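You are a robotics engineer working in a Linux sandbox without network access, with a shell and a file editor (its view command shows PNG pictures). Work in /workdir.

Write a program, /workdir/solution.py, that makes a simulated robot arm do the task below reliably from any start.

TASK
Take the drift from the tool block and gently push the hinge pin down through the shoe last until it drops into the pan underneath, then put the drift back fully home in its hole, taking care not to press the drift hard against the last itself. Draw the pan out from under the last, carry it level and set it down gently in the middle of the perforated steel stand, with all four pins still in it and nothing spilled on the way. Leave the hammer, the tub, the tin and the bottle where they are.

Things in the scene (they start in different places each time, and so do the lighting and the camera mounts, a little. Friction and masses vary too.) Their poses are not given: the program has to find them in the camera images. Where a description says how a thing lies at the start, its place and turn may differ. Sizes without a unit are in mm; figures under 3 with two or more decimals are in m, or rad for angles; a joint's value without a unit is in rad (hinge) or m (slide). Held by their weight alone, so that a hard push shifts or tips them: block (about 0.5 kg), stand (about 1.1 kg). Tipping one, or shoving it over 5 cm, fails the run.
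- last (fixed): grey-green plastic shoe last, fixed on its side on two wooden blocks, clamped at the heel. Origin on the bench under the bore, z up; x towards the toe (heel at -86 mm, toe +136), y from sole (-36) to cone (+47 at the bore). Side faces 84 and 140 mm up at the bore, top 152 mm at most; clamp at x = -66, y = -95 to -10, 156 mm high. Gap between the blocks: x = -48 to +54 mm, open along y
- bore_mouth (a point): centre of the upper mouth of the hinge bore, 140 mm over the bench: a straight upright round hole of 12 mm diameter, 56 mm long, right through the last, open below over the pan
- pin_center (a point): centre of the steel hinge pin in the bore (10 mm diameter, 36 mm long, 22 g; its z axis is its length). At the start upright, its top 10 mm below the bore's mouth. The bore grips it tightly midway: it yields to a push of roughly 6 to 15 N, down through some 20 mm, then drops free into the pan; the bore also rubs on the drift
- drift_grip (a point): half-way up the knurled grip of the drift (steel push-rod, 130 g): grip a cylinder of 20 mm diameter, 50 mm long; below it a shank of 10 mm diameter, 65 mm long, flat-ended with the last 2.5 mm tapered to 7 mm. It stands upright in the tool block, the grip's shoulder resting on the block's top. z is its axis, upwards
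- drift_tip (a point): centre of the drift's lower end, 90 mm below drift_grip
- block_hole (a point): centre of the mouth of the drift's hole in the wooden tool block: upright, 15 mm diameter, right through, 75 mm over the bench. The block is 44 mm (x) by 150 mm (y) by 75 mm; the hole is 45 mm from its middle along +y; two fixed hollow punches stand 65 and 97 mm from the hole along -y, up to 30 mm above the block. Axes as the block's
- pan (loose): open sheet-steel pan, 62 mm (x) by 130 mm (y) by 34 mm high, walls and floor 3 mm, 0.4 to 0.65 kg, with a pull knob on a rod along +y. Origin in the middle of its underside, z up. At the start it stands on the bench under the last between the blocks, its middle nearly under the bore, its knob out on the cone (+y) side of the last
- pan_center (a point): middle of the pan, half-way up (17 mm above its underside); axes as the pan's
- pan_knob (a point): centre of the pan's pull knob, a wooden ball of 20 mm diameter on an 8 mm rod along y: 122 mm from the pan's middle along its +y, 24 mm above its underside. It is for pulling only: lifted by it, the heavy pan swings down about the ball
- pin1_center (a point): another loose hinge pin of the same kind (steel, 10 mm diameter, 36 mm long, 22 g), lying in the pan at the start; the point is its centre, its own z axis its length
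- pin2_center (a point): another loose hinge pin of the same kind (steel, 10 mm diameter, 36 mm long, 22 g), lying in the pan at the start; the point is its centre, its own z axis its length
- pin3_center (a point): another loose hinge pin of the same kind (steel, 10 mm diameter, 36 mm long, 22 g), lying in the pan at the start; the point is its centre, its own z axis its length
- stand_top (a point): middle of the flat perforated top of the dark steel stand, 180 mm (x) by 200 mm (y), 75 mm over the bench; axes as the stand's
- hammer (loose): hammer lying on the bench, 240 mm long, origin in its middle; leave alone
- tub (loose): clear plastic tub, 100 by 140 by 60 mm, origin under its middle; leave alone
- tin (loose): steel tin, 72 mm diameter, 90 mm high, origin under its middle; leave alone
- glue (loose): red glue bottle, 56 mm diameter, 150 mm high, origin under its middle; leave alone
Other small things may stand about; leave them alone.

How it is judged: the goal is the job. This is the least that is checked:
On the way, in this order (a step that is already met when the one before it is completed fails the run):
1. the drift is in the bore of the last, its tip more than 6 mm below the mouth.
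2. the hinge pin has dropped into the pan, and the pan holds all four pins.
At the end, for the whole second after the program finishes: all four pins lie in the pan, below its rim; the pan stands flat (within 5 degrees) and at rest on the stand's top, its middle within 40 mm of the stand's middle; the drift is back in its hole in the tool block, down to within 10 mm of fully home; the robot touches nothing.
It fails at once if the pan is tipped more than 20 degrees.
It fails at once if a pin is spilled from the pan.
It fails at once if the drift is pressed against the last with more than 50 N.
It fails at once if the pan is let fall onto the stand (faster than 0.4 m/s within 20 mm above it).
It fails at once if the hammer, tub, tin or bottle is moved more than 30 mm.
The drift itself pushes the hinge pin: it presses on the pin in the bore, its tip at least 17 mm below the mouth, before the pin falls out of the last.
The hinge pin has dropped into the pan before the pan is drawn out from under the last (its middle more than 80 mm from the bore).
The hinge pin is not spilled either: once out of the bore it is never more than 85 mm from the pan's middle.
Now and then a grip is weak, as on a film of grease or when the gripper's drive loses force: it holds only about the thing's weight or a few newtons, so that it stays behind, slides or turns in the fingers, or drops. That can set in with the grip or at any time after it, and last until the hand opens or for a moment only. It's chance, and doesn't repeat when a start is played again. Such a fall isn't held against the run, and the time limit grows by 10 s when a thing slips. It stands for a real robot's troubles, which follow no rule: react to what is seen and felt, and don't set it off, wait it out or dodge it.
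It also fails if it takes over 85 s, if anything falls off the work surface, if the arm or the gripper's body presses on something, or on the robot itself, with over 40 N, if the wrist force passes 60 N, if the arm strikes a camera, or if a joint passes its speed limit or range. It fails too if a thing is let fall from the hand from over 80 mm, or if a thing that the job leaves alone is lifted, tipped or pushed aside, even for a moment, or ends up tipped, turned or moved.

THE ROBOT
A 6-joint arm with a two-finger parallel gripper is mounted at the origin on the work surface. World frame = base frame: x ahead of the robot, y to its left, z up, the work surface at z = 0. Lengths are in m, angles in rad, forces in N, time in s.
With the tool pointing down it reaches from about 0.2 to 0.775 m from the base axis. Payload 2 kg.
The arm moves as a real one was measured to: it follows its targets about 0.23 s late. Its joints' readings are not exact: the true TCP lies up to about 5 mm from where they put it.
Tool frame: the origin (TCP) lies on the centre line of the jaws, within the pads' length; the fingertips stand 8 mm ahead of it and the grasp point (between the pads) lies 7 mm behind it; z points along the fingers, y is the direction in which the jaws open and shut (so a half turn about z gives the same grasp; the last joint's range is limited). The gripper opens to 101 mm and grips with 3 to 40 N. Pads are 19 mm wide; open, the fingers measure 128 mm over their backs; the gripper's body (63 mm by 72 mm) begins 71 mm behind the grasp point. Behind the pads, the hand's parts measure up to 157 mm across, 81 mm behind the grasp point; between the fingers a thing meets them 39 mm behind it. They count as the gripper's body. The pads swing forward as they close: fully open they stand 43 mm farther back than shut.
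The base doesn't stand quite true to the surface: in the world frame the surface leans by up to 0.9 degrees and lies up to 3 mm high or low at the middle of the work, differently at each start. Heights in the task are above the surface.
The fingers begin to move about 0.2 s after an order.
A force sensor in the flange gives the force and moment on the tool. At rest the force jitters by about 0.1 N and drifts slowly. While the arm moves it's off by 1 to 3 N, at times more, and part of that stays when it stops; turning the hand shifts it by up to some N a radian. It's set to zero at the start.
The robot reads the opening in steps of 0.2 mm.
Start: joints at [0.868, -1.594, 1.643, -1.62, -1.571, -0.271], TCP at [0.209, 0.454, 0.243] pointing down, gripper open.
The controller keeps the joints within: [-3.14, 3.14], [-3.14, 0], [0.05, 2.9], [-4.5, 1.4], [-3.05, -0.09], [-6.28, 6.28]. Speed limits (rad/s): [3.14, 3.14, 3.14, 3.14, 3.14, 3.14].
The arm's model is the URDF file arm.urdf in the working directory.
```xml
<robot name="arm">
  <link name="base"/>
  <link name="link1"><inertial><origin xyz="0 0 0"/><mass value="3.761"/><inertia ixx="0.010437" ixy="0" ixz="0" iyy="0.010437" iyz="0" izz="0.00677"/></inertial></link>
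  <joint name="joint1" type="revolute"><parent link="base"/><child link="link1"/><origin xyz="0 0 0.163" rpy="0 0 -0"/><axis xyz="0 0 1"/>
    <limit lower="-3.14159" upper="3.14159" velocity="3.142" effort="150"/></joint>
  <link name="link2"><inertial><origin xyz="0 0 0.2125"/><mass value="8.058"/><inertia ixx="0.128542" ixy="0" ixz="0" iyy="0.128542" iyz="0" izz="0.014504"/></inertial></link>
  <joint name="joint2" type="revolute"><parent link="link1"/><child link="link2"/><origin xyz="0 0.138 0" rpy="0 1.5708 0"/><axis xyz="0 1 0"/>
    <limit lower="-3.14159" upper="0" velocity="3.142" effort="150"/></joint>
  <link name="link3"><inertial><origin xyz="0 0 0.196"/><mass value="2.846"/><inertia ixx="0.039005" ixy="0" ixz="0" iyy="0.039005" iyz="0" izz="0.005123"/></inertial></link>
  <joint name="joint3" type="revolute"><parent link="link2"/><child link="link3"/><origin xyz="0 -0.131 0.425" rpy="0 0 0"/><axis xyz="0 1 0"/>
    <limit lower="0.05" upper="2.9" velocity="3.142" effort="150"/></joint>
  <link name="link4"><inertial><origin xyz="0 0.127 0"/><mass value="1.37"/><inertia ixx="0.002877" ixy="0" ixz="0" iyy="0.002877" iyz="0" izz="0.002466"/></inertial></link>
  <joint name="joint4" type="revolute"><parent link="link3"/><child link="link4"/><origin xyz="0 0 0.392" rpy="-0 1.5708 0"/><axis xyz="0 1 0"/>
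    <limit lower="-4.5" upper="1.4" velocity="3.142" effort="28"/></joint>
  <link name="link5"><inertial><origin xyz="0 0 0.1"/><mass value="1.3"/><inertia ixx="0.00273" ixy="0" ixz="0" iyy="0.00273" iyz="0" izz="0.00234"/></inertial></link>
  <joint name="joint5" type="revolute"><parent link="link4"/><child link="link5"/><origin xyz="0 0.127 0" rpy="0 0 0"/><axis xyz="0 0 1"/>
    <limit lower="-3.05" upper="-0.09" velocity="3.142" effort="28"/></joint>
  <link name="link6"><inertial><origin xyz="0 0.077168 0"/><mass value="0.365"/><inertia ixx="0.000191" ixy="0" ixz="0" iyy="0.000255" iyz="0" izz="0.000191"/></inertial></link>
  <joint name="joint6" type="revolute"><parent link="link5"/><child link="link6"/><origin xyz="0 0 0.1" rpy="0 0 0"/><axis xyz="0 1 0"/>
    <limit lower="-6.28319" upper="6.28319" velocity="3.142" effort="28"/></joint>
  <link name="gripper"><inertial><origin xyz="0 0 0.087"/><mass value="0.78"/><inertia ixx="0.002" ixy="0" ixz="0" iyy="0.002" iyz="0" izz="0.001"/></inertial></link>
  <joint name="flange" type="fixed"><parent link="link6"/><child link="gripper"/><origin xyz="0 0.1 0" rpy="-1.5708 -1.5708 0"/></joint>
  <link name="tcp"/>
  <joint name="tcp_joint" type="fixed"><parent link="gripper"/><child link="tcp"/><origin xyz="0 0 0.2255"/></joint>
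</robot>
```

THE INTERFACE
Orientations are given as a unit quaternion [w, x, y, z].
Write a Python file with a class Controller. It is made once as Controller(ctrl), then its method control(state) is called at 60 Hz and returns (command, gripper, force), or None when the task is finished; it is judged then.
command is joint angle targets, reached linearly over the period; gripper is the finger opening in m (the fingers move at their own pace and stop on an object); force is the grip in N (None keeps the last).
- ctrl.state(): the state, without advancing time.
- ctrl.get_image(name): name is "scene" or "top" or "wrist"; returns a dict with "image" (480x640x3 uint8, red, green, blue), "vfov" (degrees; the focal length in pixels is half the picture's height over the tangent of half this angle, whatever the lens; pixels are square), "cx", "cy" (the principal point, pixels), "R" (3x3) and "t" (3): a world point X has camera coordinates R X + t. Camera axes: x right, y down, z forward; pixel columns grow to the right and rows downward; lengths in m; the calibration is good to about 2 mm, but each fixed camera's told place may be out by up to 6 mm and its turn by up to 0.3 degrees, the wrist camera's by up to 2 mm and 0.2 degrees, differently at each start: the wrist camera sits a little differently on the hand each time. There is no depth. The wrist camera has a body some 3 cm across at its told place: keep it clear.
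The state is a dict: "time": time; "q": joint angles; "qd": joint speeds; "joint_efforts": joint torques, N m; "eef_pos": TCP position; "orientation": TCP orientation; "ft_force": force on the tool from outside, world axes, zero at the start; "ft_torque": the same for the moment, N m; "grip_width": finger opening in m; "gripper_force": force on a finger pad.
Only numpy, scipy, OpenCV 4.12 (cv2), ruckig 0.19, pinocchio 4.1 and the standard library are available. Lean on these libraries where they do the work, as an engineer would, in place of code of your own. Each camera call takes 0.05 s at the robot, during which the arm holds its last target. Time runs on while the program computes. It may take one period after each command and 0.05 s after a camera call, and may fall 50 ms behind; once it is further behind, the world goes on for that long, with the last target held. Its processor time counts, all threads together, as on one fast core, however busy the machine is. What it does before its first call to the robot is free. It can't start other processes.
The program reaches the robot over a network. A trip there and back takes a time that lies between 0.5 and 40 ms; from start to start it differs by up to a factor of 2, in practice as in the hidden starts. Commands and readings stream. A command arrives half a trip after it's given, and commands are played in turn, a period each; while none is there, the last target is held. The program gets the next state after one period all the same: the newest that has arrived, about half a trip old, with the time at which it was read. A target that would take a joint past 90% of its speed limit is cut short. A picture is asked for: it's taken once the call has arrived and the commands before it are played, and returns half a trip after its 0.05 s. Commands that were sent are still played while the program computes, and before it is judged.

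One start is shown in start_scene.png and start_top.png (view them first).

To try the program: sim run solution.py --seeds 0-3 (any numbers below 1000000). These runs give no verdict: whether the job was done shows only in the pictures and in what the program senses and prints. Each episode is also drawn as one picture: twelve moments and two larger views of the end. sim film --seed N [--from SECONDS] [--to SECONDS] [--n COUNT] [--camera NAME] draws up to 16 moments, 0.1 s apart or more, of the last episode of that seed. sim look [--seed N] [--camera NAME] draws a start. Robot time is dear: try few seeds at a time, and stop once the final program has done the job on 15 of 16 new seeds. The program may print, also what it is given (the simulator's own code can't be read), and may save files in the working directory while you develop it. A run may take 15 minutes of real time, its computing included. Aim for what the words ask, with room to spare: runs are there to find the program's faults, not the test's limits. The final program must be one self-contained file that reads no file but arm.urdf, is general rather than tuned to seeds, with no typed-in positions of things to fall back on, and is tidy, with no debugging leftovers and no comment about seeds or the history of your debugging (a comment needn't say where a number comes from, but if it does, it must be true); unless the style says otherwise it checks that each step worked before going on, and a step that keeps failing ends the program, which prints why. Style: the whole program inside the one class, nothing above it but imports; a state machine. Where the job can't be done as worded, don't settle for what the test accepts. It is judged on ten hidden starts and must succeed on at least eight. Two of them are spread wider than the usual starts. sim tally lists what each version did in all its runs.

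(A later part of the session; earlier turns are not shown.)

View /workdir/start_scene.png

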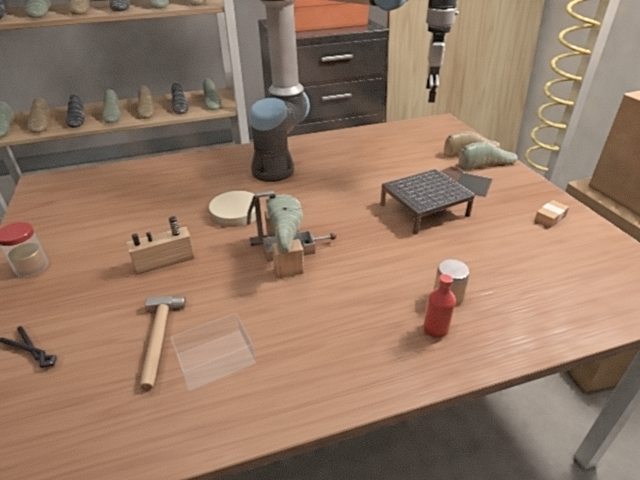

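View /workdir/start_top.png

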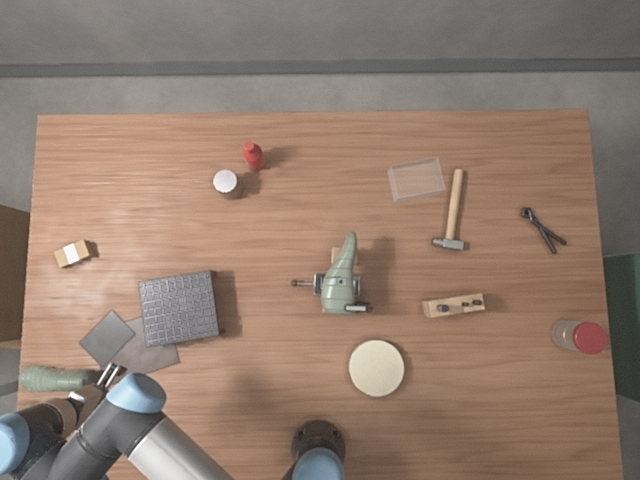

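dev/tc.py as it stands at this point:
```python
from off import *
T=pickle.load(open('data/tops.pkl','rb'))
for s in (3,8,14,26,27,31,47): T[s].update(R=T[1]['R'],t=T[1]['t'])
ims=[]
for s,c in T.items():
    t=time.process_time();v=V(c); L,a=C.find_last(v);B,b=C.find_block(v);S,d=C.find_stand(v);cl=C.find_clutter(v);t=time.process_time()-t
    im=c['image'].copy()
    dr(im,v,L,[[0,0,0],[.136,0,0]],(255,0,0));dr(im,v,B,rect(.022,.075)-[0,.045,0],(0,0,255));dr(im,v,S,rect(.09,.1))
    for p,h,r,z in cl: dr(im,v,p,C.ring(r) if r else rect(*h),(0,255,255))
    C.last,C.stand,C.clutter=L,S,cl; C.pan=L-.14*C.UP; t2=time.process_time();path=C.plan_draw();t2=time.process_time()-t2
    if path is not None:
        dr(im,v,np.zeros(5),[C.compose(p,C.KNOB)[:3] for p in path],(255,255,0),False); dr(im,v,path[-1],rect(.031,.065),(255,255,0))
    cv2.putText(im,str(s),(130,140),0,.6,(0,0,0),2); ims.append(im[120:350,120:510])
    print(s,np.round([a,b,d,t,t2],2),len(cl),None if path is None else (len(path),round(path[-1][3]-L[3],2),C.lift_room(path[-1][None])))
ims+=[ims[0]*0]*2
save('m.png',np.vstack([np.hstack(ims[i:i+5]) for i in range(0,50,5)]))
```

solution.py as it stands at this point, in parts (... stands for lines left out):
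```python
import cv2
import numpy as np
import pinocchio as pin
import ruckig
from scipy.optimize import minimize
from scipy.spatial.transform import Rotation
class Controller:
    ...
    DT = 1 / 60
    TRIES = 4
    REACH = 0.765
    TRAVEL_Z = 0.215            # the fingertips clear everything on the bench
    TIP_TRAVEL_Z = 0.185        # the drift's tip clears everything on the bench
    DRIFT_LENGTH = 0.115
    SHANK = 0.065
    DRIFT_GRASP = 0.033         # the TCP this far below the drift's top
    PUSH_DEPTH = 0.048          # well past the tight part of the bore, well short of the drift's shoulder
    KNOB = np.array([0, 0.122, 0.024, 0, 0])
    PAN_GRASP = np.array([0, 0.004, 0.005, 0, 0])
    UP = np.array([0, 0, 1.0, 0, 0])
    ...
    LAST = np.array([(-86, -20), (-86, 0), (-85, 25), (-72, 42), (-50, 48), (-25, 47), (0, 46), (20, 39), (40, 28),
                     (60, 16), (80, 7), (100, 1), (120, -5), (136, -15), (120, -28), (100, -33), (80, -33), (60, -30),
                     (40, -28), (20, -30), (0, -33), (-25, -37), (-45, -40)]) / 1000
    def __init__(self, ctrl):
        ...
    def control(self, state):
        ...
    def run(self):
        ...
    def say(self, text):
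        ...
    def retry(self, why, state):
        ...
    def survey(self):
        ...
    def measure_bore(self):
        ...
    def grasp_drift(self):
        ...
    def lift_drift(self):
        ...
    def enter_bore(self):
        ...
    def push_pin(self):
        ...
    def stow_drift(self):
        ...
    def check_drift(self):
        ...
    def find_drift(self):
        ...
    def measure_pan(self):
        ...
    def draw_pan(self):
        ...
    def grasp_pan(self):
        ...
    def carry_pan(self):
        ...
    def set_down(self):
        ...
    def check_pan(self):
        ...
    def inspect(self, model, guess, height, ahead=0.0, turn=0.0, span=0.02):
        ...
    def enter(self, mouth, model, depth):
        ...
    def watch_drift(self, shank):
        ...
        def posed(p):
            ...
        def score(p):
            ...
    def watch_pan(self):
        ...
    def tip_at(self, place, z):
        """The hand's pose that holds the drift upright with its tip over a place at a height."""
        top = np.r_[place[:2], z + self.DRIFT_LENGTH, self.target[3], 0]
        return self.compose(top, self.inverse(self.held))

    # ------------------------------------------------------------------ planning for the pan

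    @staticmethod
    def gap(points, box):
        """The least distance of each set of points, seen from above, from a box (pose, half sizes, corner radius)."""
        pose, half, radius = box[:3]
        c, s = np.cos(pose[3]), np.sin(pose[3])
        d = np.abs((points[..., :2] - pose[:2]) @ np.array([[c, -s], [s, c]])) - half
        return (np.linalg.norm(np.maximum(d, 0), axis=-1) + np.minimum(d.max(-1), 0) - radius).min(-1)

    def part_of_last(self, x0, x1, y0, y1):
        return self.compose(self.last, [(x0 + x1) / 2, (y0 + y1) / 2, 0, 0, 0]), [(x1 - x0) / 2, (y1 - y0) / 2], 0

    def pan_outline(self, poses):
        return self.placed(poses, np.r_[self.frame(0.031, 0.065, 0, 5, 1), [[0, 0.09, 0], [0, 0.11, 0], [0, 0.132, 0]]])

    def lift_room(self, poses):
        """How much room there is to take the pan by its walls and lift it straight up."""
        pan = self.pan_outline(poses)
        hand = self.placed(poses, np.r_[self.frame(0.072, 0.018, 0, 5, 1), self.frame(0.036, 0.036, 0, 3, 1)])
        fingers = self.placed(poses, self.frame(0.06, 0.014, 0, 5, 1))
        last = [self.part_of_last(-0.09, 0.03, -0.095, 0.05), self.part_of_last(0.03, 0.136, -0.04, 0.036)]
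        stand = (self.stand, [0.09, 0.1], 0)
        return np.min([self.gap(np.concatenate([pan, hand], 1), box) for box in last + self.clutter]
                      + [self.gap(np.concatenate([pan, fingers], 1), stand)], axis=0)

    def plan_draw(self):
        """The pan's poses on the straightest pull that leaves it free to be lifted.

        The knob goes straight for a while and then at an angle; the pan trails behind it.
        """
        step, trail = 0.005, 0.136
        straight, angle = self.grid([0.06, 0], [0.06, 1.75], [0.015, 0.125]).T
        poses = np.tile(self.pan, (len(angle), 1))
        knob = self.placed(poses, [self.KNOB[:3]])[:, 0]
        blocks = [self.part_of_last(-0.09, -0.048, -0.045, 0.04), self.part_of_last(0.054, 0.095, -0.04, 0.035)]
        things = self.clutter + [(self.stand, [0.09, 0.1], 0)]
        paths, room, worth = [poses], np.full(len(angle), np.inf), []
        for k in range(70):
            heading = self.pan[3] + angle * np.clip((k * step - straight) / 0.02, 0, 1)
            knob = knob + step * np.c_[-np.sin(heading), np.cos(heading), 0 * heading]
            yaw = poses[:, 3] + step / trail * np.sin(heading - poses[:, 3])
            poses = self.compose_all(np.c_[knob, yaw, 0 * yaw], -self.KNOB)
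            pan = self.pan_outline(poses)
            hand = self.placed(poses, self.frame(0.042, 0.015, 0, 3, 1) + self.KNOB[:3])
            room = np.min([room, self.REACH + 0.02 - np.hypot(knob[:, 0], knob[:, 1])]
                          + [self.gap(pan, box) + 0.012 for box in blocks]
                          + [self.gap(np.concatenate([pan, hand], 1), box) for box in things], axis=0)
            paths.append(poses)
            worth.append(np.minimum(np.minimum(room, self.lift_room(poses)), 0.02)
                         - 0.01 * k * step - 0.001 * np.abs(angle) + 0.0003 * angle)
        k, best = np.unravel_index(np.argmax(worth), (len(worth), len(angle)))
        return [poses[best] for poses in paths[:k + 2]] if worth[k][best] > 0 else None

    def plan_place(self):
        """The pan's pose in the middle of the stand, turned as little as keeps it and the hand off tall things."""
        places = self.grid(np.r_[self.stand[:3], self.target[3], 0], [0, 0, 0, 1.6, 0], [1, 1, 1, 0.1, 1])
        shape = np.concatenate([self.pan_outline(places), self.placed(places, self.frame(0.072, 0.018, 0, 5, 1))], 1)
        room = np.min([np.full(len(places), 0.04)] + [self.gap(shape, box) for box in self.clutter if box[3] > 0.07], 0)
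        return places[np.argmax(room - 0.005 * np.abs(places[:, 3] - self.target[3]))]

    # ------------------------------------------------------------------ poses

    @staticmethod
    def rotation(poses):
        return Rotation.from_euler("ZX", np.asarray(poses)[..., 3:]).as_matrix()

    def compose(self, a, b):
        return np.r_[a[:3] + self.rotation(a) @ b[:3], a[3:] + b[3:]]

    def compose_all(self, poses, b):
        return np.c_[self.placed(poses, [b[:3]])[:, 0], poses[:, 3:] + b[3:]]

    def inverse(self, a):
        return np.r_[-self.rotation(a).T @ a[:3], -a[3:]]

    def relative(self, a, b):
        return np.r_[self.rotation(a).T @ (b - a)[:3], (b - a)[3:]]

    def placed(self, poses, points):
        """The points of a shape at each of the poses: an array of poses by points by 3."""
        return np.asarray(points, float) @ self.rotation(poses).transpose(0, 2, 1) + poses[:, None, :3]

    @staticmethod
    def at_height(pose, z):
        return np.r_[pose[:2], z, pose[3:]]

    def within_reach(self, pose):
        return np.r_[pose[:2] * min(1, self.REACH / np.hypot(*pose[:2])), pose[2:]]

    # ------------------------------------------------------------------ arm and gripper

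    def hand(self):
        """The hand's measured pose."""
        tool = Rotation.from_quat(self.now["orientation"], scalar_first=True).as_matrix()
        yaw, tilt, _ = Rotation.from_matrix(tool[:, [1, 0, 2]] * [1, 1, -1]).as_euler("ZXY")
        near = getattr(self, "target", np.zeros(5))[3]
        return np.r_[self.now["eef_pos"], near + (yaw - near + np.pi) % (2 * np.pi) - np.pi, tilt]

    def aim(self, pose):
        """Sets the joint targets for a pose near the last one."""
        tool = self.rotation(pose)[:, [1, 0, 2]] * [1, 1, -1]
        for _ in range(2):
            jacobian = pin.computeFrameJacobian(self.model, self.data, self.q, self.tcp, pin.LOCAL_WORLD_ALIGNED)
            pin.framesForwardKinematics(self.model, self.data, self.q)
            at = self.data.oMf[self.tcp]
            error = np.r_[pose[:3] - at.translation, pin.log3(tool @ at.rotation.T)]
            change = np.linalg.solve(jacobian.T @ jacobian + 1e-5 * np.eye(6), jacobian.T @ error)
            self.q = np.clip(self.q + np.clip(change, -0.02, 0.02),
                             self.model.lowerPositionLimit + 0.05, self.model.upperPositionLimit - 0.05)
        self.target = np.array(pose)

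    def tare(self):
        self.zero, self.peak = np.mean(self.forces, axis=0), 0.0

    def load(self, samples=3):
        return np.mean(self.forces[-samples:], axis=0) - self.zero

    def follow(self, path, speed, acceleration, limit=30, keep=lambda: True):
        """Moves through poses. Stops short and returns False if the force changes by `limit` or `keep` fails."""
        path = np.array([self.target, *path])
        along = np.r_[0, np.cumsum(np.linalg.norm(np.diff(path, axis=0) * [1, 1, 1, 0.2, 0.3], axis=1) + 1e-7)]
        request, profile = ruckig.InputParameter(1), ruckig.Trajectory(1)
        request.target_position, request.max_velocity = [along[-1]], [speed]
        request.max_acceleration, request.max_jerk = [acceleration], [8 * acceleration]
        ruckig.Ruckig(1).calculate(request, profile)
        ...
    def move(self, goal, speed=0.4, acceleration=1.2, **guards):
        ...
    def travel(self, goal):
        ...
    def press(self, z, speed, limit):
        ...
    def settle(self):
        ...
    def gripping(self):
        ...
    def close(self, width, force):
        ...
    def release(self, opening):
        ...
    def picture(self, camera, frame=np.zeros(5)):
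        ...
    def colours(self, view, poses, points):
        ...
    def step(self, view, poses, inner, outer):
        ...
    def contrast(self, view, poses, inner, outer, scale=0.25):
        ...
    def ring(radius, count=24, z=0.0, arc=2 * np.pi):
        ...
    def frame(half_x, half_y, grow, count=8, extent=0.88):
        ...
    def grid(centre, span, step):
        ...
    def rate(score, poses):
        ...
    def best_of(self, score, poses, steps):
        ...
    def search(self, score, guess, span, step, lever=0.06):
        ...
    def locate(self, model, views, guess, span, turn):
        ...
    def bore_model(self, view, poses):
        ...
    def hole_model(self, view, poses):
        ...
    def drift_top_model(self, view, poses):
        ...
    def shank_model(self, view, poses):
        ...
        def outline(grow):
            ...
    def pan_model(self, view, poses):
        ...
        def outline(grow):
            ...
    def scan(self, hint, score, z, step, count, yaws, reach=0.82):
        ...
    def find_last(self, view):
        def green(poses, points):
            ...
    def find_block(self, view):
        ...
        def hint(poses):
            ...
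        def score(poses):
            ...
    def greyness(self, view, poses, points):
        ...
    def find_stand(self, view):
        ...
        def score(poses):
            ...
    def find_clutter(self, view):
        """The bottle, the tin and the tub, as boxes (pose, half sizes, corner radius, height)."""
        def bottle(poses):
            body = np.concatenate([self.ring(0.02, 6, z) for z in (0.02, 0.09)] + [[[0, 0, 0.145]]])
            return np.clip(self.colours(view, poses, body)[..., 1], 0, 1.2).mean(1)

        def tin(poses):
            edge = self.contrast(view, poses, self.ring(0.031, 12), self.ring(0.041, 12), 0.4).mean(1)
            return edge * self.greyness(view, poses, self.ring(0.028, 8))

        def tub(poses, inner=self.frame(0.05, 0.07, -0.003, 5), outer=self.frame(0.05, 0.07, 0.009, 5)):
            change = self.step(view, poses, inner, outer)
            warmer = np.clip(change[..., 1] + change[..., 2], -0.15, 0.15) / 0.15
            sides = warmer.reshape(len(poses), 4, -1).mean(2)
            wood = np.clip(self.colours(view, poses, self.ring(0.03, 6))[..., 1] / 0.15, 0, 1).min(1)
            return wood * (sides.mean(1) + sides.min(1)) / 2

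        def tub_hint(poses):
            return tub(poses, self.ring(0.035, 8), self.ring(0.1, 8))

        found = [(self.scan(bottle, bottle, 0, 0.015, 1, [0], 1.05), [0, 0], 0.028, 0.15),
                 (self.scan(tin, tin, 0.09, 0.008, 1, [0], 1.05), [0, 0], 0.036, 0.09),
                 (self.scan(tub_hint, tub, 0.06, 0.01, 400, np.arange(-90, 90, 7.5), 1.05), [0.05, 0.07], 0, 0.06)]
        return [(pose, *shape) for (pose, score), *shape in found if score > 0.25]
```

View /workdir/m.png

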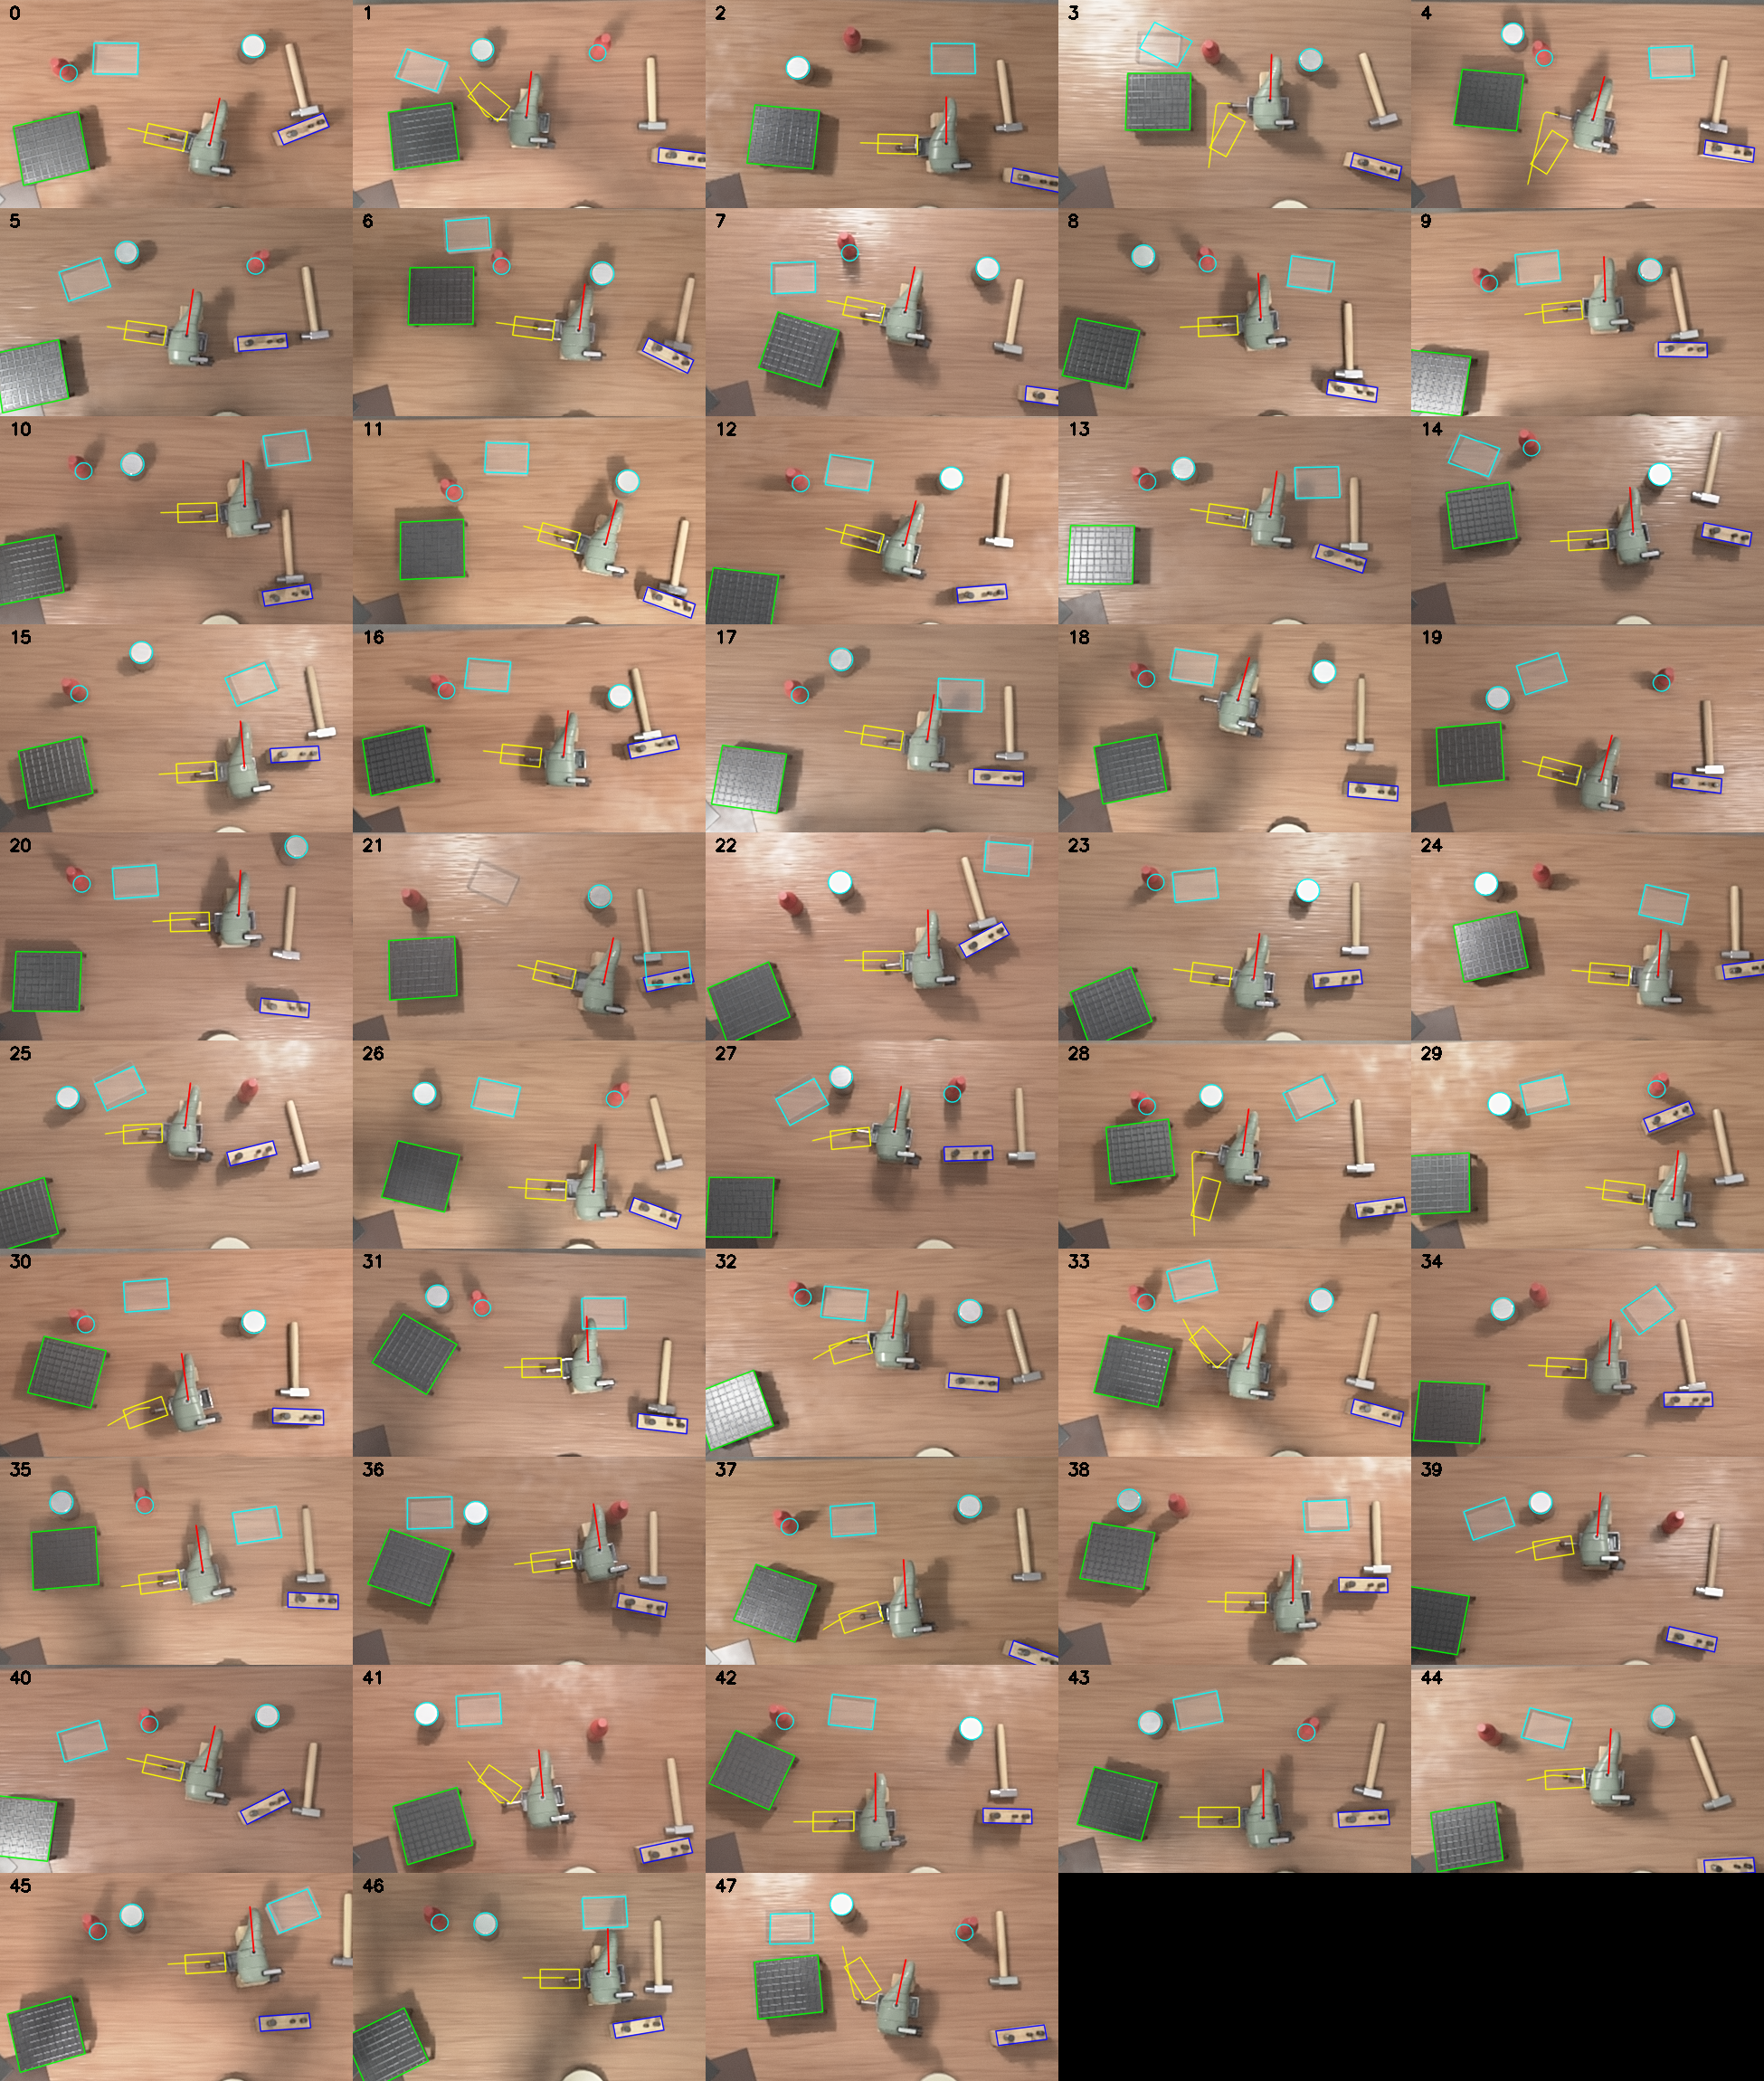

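```bash
cd /workdir; python3 - <<'E'
s=open('solution.py').read()
a=s.index('    @staticmethod\n    def gap');b=s.index('    def plan_place')
s=s[:a]+'''    @staticmethod
    def gap(points, box):
        """The least distance of each set of points, seen from above, from a box (pose, half sizes, corner radius)."""
        pose, half, radius = box[:3]
        c, s = np.cos(pose[3]), np.sin(pose[3])
        x, y = points[..., 0] - pose[0], points[..., 1] - pose[1]
        dx, dy = np.abs(c * x + s * y) - half[0], np.abs(c * y - s * x) - half[1]
        return np.where((dx > 0) & (dy > 0), np.sqrt(dx * dx + dy * dy), np.maximum(dx, dy)).min(-1) - radius

    def part_of_last(self, x0, x1, y0, y1):
        return self.compose(self.last, [(x0 + x1) / 2, (y0 + y1) / 2, 0, 0, 0]), [(x1 - x0) / 2, (y1 - y0) / 2], 0

    def pan_outline(self, poses):
        sides = self.grid([0, 0, 0], [0.031, 0.065, 0], [0.031, 0.0325, 1])
        return self.placed(poses, np.r_[sides[sides[:, 0] != 0], [[0, 0.1, 0], [0, 0.132, 0]]])

    def room(self, poses, fingers, body, y=0.0):
        """The clearance of the pan, and of a hand at y on it, from loose things. The hand is given by its half widths
        low down and higher up."""
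        pan = self.pan_outline(poses)
        low, high = (np.concatenate([pan, self.placed(poses, self.grid([0, y, 0], [*half, 0], [*half, 1]))], 1)
                     for half in (fingers, body))
        things = self.clutter + [(self.stand, [0.09, 0.1], 0, 0.075)]
        return np.min([self.gap(high if box[3] > 0.07 else low, box) for box in things], axis=0)

    def lift_room(self, poses):
        """The clearance for taking the pan by its walls and lifting it straight up."""
        shape = np.concatenate([self.pan_outline(poses), self.placed(poses, self.frame(0.072, 0.018, 0, 2, 1))], 1)
        last = [self.part_of_last(-0.09, 0.03, -0.095, 0.05), self.part_of_last(0.03, 0.136, -0.04, 0.036)]
        return np.min([self.room(poses, (0.055, 0.012), (0.065, 0.016))] + [self.gap(shape, box) for box in last], axis=0)

    def plan_draw(self):
        """The pan's poses on the straightest pull that leaves it free to be lifted, or None.

        The knob goes straight for a while and then at an angle; the pan trails behind it.
        """
        step, trail, enough = 0.008, 0.136, 0.018
        straight, angle = self.grid([0.048, 0], [0.048, 1.8], [0.016, 0.15]).T
        poses = np.tile(self.pan, (len(angle), 1))
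        knob = self.placed(poses, [self.KNOB[:3]])[:, 0]
        blocks = [self.part_of_last(-0.09, -0.048, -0.045, 0.04), self.part_of_last(0.054, 0.095, -0.04, 0.035)]
        paths, room, worth = [poses], np.full(len(angle), enough), []
        for k in range(45):
            heading = self.pan[3] + angle * np.clip((k * step - straight) / 0.016, 0, 1)
            knob = knob + step * np.c_[-np.sin(heading), np.cos(heading), 0 * heading]
            yaw = poses[:, 3] + step / trail * np.sin(heading - poses[:, 3])
            poses = self.compose_all(np.c_[knob, yaw, 0 * yaw], -self.KNOB)
            room = np.min([room, self.REACH + enough - np.hypot(knob[:, 0], knob[:, 1]),
                           self.room(poses, (0.028, 0.012), (0.04, 0.015), self.KNOB[1])]
                          + [self.gap(self.pan_outline(poses), box) + 0.01 for box in blocks], axis=0)
            paths.append(poses)
            worth.append(np.minimum(room, self.lift_room(poses)) - 0.01 * k * step - 0.001 * np.abs(angle - 0.01))
            if np.max(worth) > enough - 0.01 * k * step - 0.001:
                break
        k, best = np.unravel_index(np.argmax(worth), np.shape(worth))
        return [poses[best] for poses in paths[:k + 2]] if worth[k][best] > -0.008 else None

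'''+s[b:]
s=s.replace('''            return np.clip(self.colours(view, poses, body)[..., 1], 0, 1.2).mean(1)
''','''            red = [np.clip(self.colours(view, poses, p)[..., 1], 0.6, 1.2).mean(1) for p in (body, self.ring(0.045, 8, 0.06))]
            return (red[0] - 0.6) - 1.5 * (red[1] - 0.6)
''').replace("self.scan(bottle, bottle, 0, 0.015, 1","self.scan(bottle, bottle, 0, 0.01, 1")
open('solution.py','w').write(s)
E
export OMP_NUM_THREADS=1 OPENBLAS_NUM_THREADS=1; python3 dev/tc.py | awk '{printf "%s | ", $0}' | sed 's/np.float64//g;s/array//g'
cat > dev/tail.py <<'E'

import pickle, os, time
Base=Controller
class Spy:
    def __init__(s,c,o): s.c=c;s.o=o
    def get_image(s,n):
        d=s.c.get_image(n); s.o.pics.append(dict(d,tag=s.o.tag,state=s.o.now,cam=n)); return d
class Controller(Base):
    def __init__(s,c):
        s.pics=[];s.log=[];s.tag='';s.lines=[];s.calls=[]; super().__init__(Spy(c,s)); np.set_printoptions(precision=4,suppress=True,linewidth=200)
        s.name='data/r%03d.pkl'%len([f for f in os.listdir('data') if f[0]=='r']); open(s.name,'w'); print(s.name)
    def say(s,t):
        if ' ' not in t: s.tag=t; s.t0=s.now['time']
        super().say(t)
    def inject(s,r): return r
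    def control(s,st):
        try: r=super().control(st)
        except Exception:
            import traceback; print(traceback.format_exc()); r=None
        if r is None or st['time']>83 and len(s.log)%60==0:
            pickle.dump((s.pics,s.log),open(s.name,'wb'))
        if r is not None:
            s.log.append(np.r_[st['time'],s.target[:3],st['eef_pos'],st['ft_force'],st['ft_torque'],st['grip_width'],st['gripper_force']]); r=s.inject(r)
        return r
    def locate(s,m,v,g,*a):
        r=super().locate(m,v,g,*a); print('     locate',m.__name__,r[0],'d',(r[0]-g)[:4],round(r[1],2)); return r
    def watch_drift(s,shank):
        r=yield from super().watch_drift(shank); print('     held',round(s.now['time'],1),shank,s.held,round(r,4)); return r
    def watch_pan(s):
        r=yield from super().watch_pan(); print('     pan held',s.held,round(r,4),s.load(12)); return r
    def press(s,z,v,l):
        r=yield from super().press(z,v,l)
        if not r: print('     press stop',round(s.now['time'],1),round(z,4),s.hand()[2].round(4),s.load())
        return r
E
cat > dev/go.sh <<'E'
cd /workdir; cat solution.py dev/tail.py $2 > dev/run.py; sim run dev/run.py --seeds $1
E
bash dev/go.sh 0
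```

```text
0 [0.94 2.17 3.1  1.08 0.16] 3 (18, (0.0), ([0.021])) | 1 [0.94 2.14 3.17 1.06 0.11] 3 (23, (-0.62), ([0.0224])) | 2 [0.96 2.09 3.13 0.89 0.13] 3 (18, (0.0), ([0.021])) | 3 [0.96 2.07 3.09 0.97 0.2 ] 3 (32, (1.11), ([0.0204])) | 4 [1.   1.77 3.09 1.79 0.5 ] 3 (36, (1.29), ([0.0173])) | 5 [0.99 2.09 2.87 1.16 0.08] 3 (18, (0.0), ([0.021])) | 6 [0.99 1.7  2.94 0.91 0.08] 3 (18, (0.0), ([0.021])) | 7 [0.92 2.17 3.13 0.92 0.09] 3 (18, (0.0), ([0.021])) | 8 [0.94 2.08 3.02 0.95 0.09] 3 (18, (0.0), ([0.021])) | 9 [0.88 2.07 2.85 1.11 0.08] 3 (18, (0.0), ([0.021])) | 10 [0.98 2.11 2.92 0.97 0.08] 3 (18, (0.0), ([0.021])) | 11 [0.96 1.93 3.15 0.92 0.09] 3 (18, (0.0), ([0.021])) | 12 [0.88 2.13 3.07 0.99 0.08] 3 (18, (0.0), ([0.021])) | 13 [0.89 2.04 2.85 1.28 0.08] 3 (18, (0.0), ([0.021])) | 14 [0.98 1.96 2.98 1.06 0.11] 3 (18, (0.0), ([0.021])) | 15 [0.96 1.81 2.98 1.05 0.08] 3 (18, (0.0), ([0.021])) | 16 [0.86 2.13 3.2  0.91 0.17] 3 (18, (0.0), ([0.021])) | 17 [0.97 2.02 2.79 1.32 0.08] 3 (18, (0.0), ([0.021])) | 18 [0.86 2.02 3.13 0.97 0.21] 3 (20, (0.39), ([0.015])) | 19 [0.9  1.94 3.03 1.   0.1 ] 3 (18, (0.0), ([0.021])) | 20 [1.   1.72 3.02 0.98 0.09] 3 (18, (0.0), ([0.021])) | 21 [0.98 1.96 3.02 0.98 0.09] 3 (18, (0.0), ([0.021])) | 22 [0.99 2.18 3.12 1.29 0.19] 3 (18, (0.0), ([0.021])) | 23 [0.99 2.05 3.04 1.77 0.2 ] 3 (18, (0.0), ([0.021])) | 24 [0.99 2.15 3.17 1.22 0.09] 3 (18, (0.0), ([0.021])) | 25 [0.98 1.99 2.96 0.98 0.22] 3 (18, (0.08), ([0.0182])) | 26 [0.97 1.88 3.12 1.78 0.19] 3 (18, (0.0), ([0.021])) | 27 [0.92 1.92 3.01 1.73 0.17] 3 (18, (0.09), ([0.0176])) | 28 [0.94 2.05 3.15 1.15 0.26] 3 (22, (-0.7), ([0.0096])) | 29 [0.89 2.05 3.13 1.06 0.14] 3 (18, (0.0), ([0.021])) | 30 [0.93 2.15 3.06 1.38 0.1 ] 3 (18, (0.08), ([0.0179])) | 31 [0.97 1.95 3.   1.49 0.16] 3 (18, (0.0), ([0.021])) | 32 [0.93 2.14 3.19 1.41 0.2 ] 3 (20, (0.29), ([0.0218])) | 33 [0.91 2.18 3.21 1.5  0.23] 3 (22, (-0.51), ([0.0238])) | 34 [0.83 1.98 2.68 1.38 0.09] 3 (18, (0.0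), ([0.021])) | 35 [0.93 1.74 2.75 0.99 0.09] 3 (18, (0.0), ([0.021])) | 36 [0.96 2.02 3.16 0.95 0.09] 3 (18, (0.0), ([0.021])) | 37 [0.94 2.26 3.18 0.95 0.09] 3 (19, (0.19), ([0.0207])) | 38 [0.89 2.07 3.15 0.94 0.09] 3 (18, (0.0), ([0.021])) | 39 [0.97 1.85 3.1  0.89 0.08] 3 (18, (0.09), ([0.0176])) | 40 [0.94 1.99 2.84 0.92 0.08] 3 (18, (0.0), ([0.021])) | 41 [0.97 1.8  3.17 0.92 0.12] 3 (23, (-0.62), ([0.0224])) | 42 [0.95 2.   3.1  1.03 0.13] 3 (18, (0.0), ([0.021])) | 43 [0.96 2.14 3.16 1.19 0.09] 3 (18, (0.0), ([0.021])) | 44 [0.88 1.94 3.02 1.   0.09] 3 (18, (0.0), ([0.021])) | 45 [0.99 2.13 3.15 0.96 0.08] 3 (18, (0.0), ([0.021])) | 46 [0.93 2.03 2.88 0.93 0.09] 3 (18, (0.0), ([0.021])) | 47 [0.86 1.96 3.12 0.99 0.13] 3 (24, (-0.74), ([0.0204])) | seed 0: ran (82.43 s, 1.14 s of it while the program computed)
  peaks (forces smoothed over 0.04 s; joint_speed as a share of its limit): {'wrist_N': 9.03, 'joint_speed': 0.36}
  printed:
    data/r000.pkl
      0.0 s  survey
      0.0 s  measure_bore
         locate bore_model [ 0.4815 -0.1075  0.1422 -0.2289  0.    ] d [-0.0056  0.0033  0.0022  0.    ] 0.84
      4.3 s  grasp_drift
         locate drift_top_model [ 0.5158 -0.3554  0.1234 -0.2289  0.    ] d [ 0.0044 -0.0025 -0.0039  0.    ] 0.77
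      9.8 s  lift_drift
         held 10.8 False [ 0.0001 -0.0004  0.0326  0.     -0.    ] 0.0001
         held 12.9 True [ 0.0008 -0.0005  0.0329  0.      0.0058] 0.0002
     12.9 s  enter_bore
         held 14.6 True [ 0.0003 -0.0005  0.0329  0.      0.0046] 0.0
         held 17.8 False [ 0.0003 -0.0005  0.0324  0.      0.0046] 0.0005
     17.8 s  push_pin
         held 21.6 False [ 0.0003 -0.0005  0.0328  0.      0.0046] 0.0005
     21.6 s  drift 47 mm deep, push 9 N
     21.6 s  lift_drift
         held 22.6 False [ 0.0003 -0.0005  0.0329  0.      0.0046] 0.0
         held 24.2 True [ 0.0006 -0.0006  0.033   0.      0.008 ] 0.0002
     24.2 s  stow_drift
         held 26.7 True [ 0.0005 -0.0006  0.033   0.      0.0092] 0.0
         held 30.1 False [ 0.0005 -0.0006  0.0329  0.      0.0092] 0.0001
         press stop 32.3 0.0885 0.0904 [-0.0554  0.5792  4.4431]
     32.8 s  check_drift
         locate drift_top_model [ 0.5157 -0.3553  0.1231 -0.2289  0.    ] d [ 0.0003  0.0001 -0.0002  0.    ] 0.77
     35.5 s  measure_pan
         locate pan_model [ 0.4815 -0.0993 -0.0003 -0.2147  0.    ] d [-0.      0.0082 -0.0025  0.0142] 0.52
     39.2 s  draw_pan
     46.1 s  measure_pan
         locate pan_model [ 0.5097  0.0242  0.0018 -0.2023 -0.0004] d [ 0.0007 -0.0012  0.0021  0.0126] 0.85
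     49.0 s  grasp_pan
         pan held [ 0.0014  0.0003 -0.0105  0.0019  0.0873] 0.0052 [ 0.2651 -0.4424 -5.8335]
     54.7 s  the pan did not come up level
     54.7 s  measure_pan
         locate pan_model [ 0.5101  0.025   0.0028 -0.2061 -0.0004] d [ 0.0003  0.0008  0.0011 -0.0038] 0.81
     57.6 s  grasp_pan
         pan held [ 0.0009 -0.0039 -0.0148  0.0003  0.0744] 0.0095 [ 0.3551  0.0483 -6.706 ]
     63.5 s  the pan did not come up level
     63.5 s  measure_pan
         locate pan_model [ 0.5101  0.0243  0.0018 -0.2041 -0.0004] d [ 0.     -0.0008 -0.001   0.002 ] 0.83
     66.5 s  grasp_pan
         pan held [ 0.0011 -0.0011 -0.0115 -0.0007  0.098 ] 0.0062 [ 0.2193  0.1545 -5.5237]
     72.3 s  the pan did not come up level
     72.3 s  measure_pan
         locate pan_model [ 0.5103  0.0246  0.0021 -0.2065 -0.0004] d [ 0.0002  0.0004  0.0003 -0.0023] 0.81
     75.3 s  grasp_pan
         pan held [ 0.001  -0.0027 -0.0094  0.0012  0.0323] 0.0041 [ 0.2492  0.0761 -6.0055]
     81.1 s  giving up: the pan did not come up level
seed 0 drawn, picture: /workdir/pics/film_4_0.png
1 run
```

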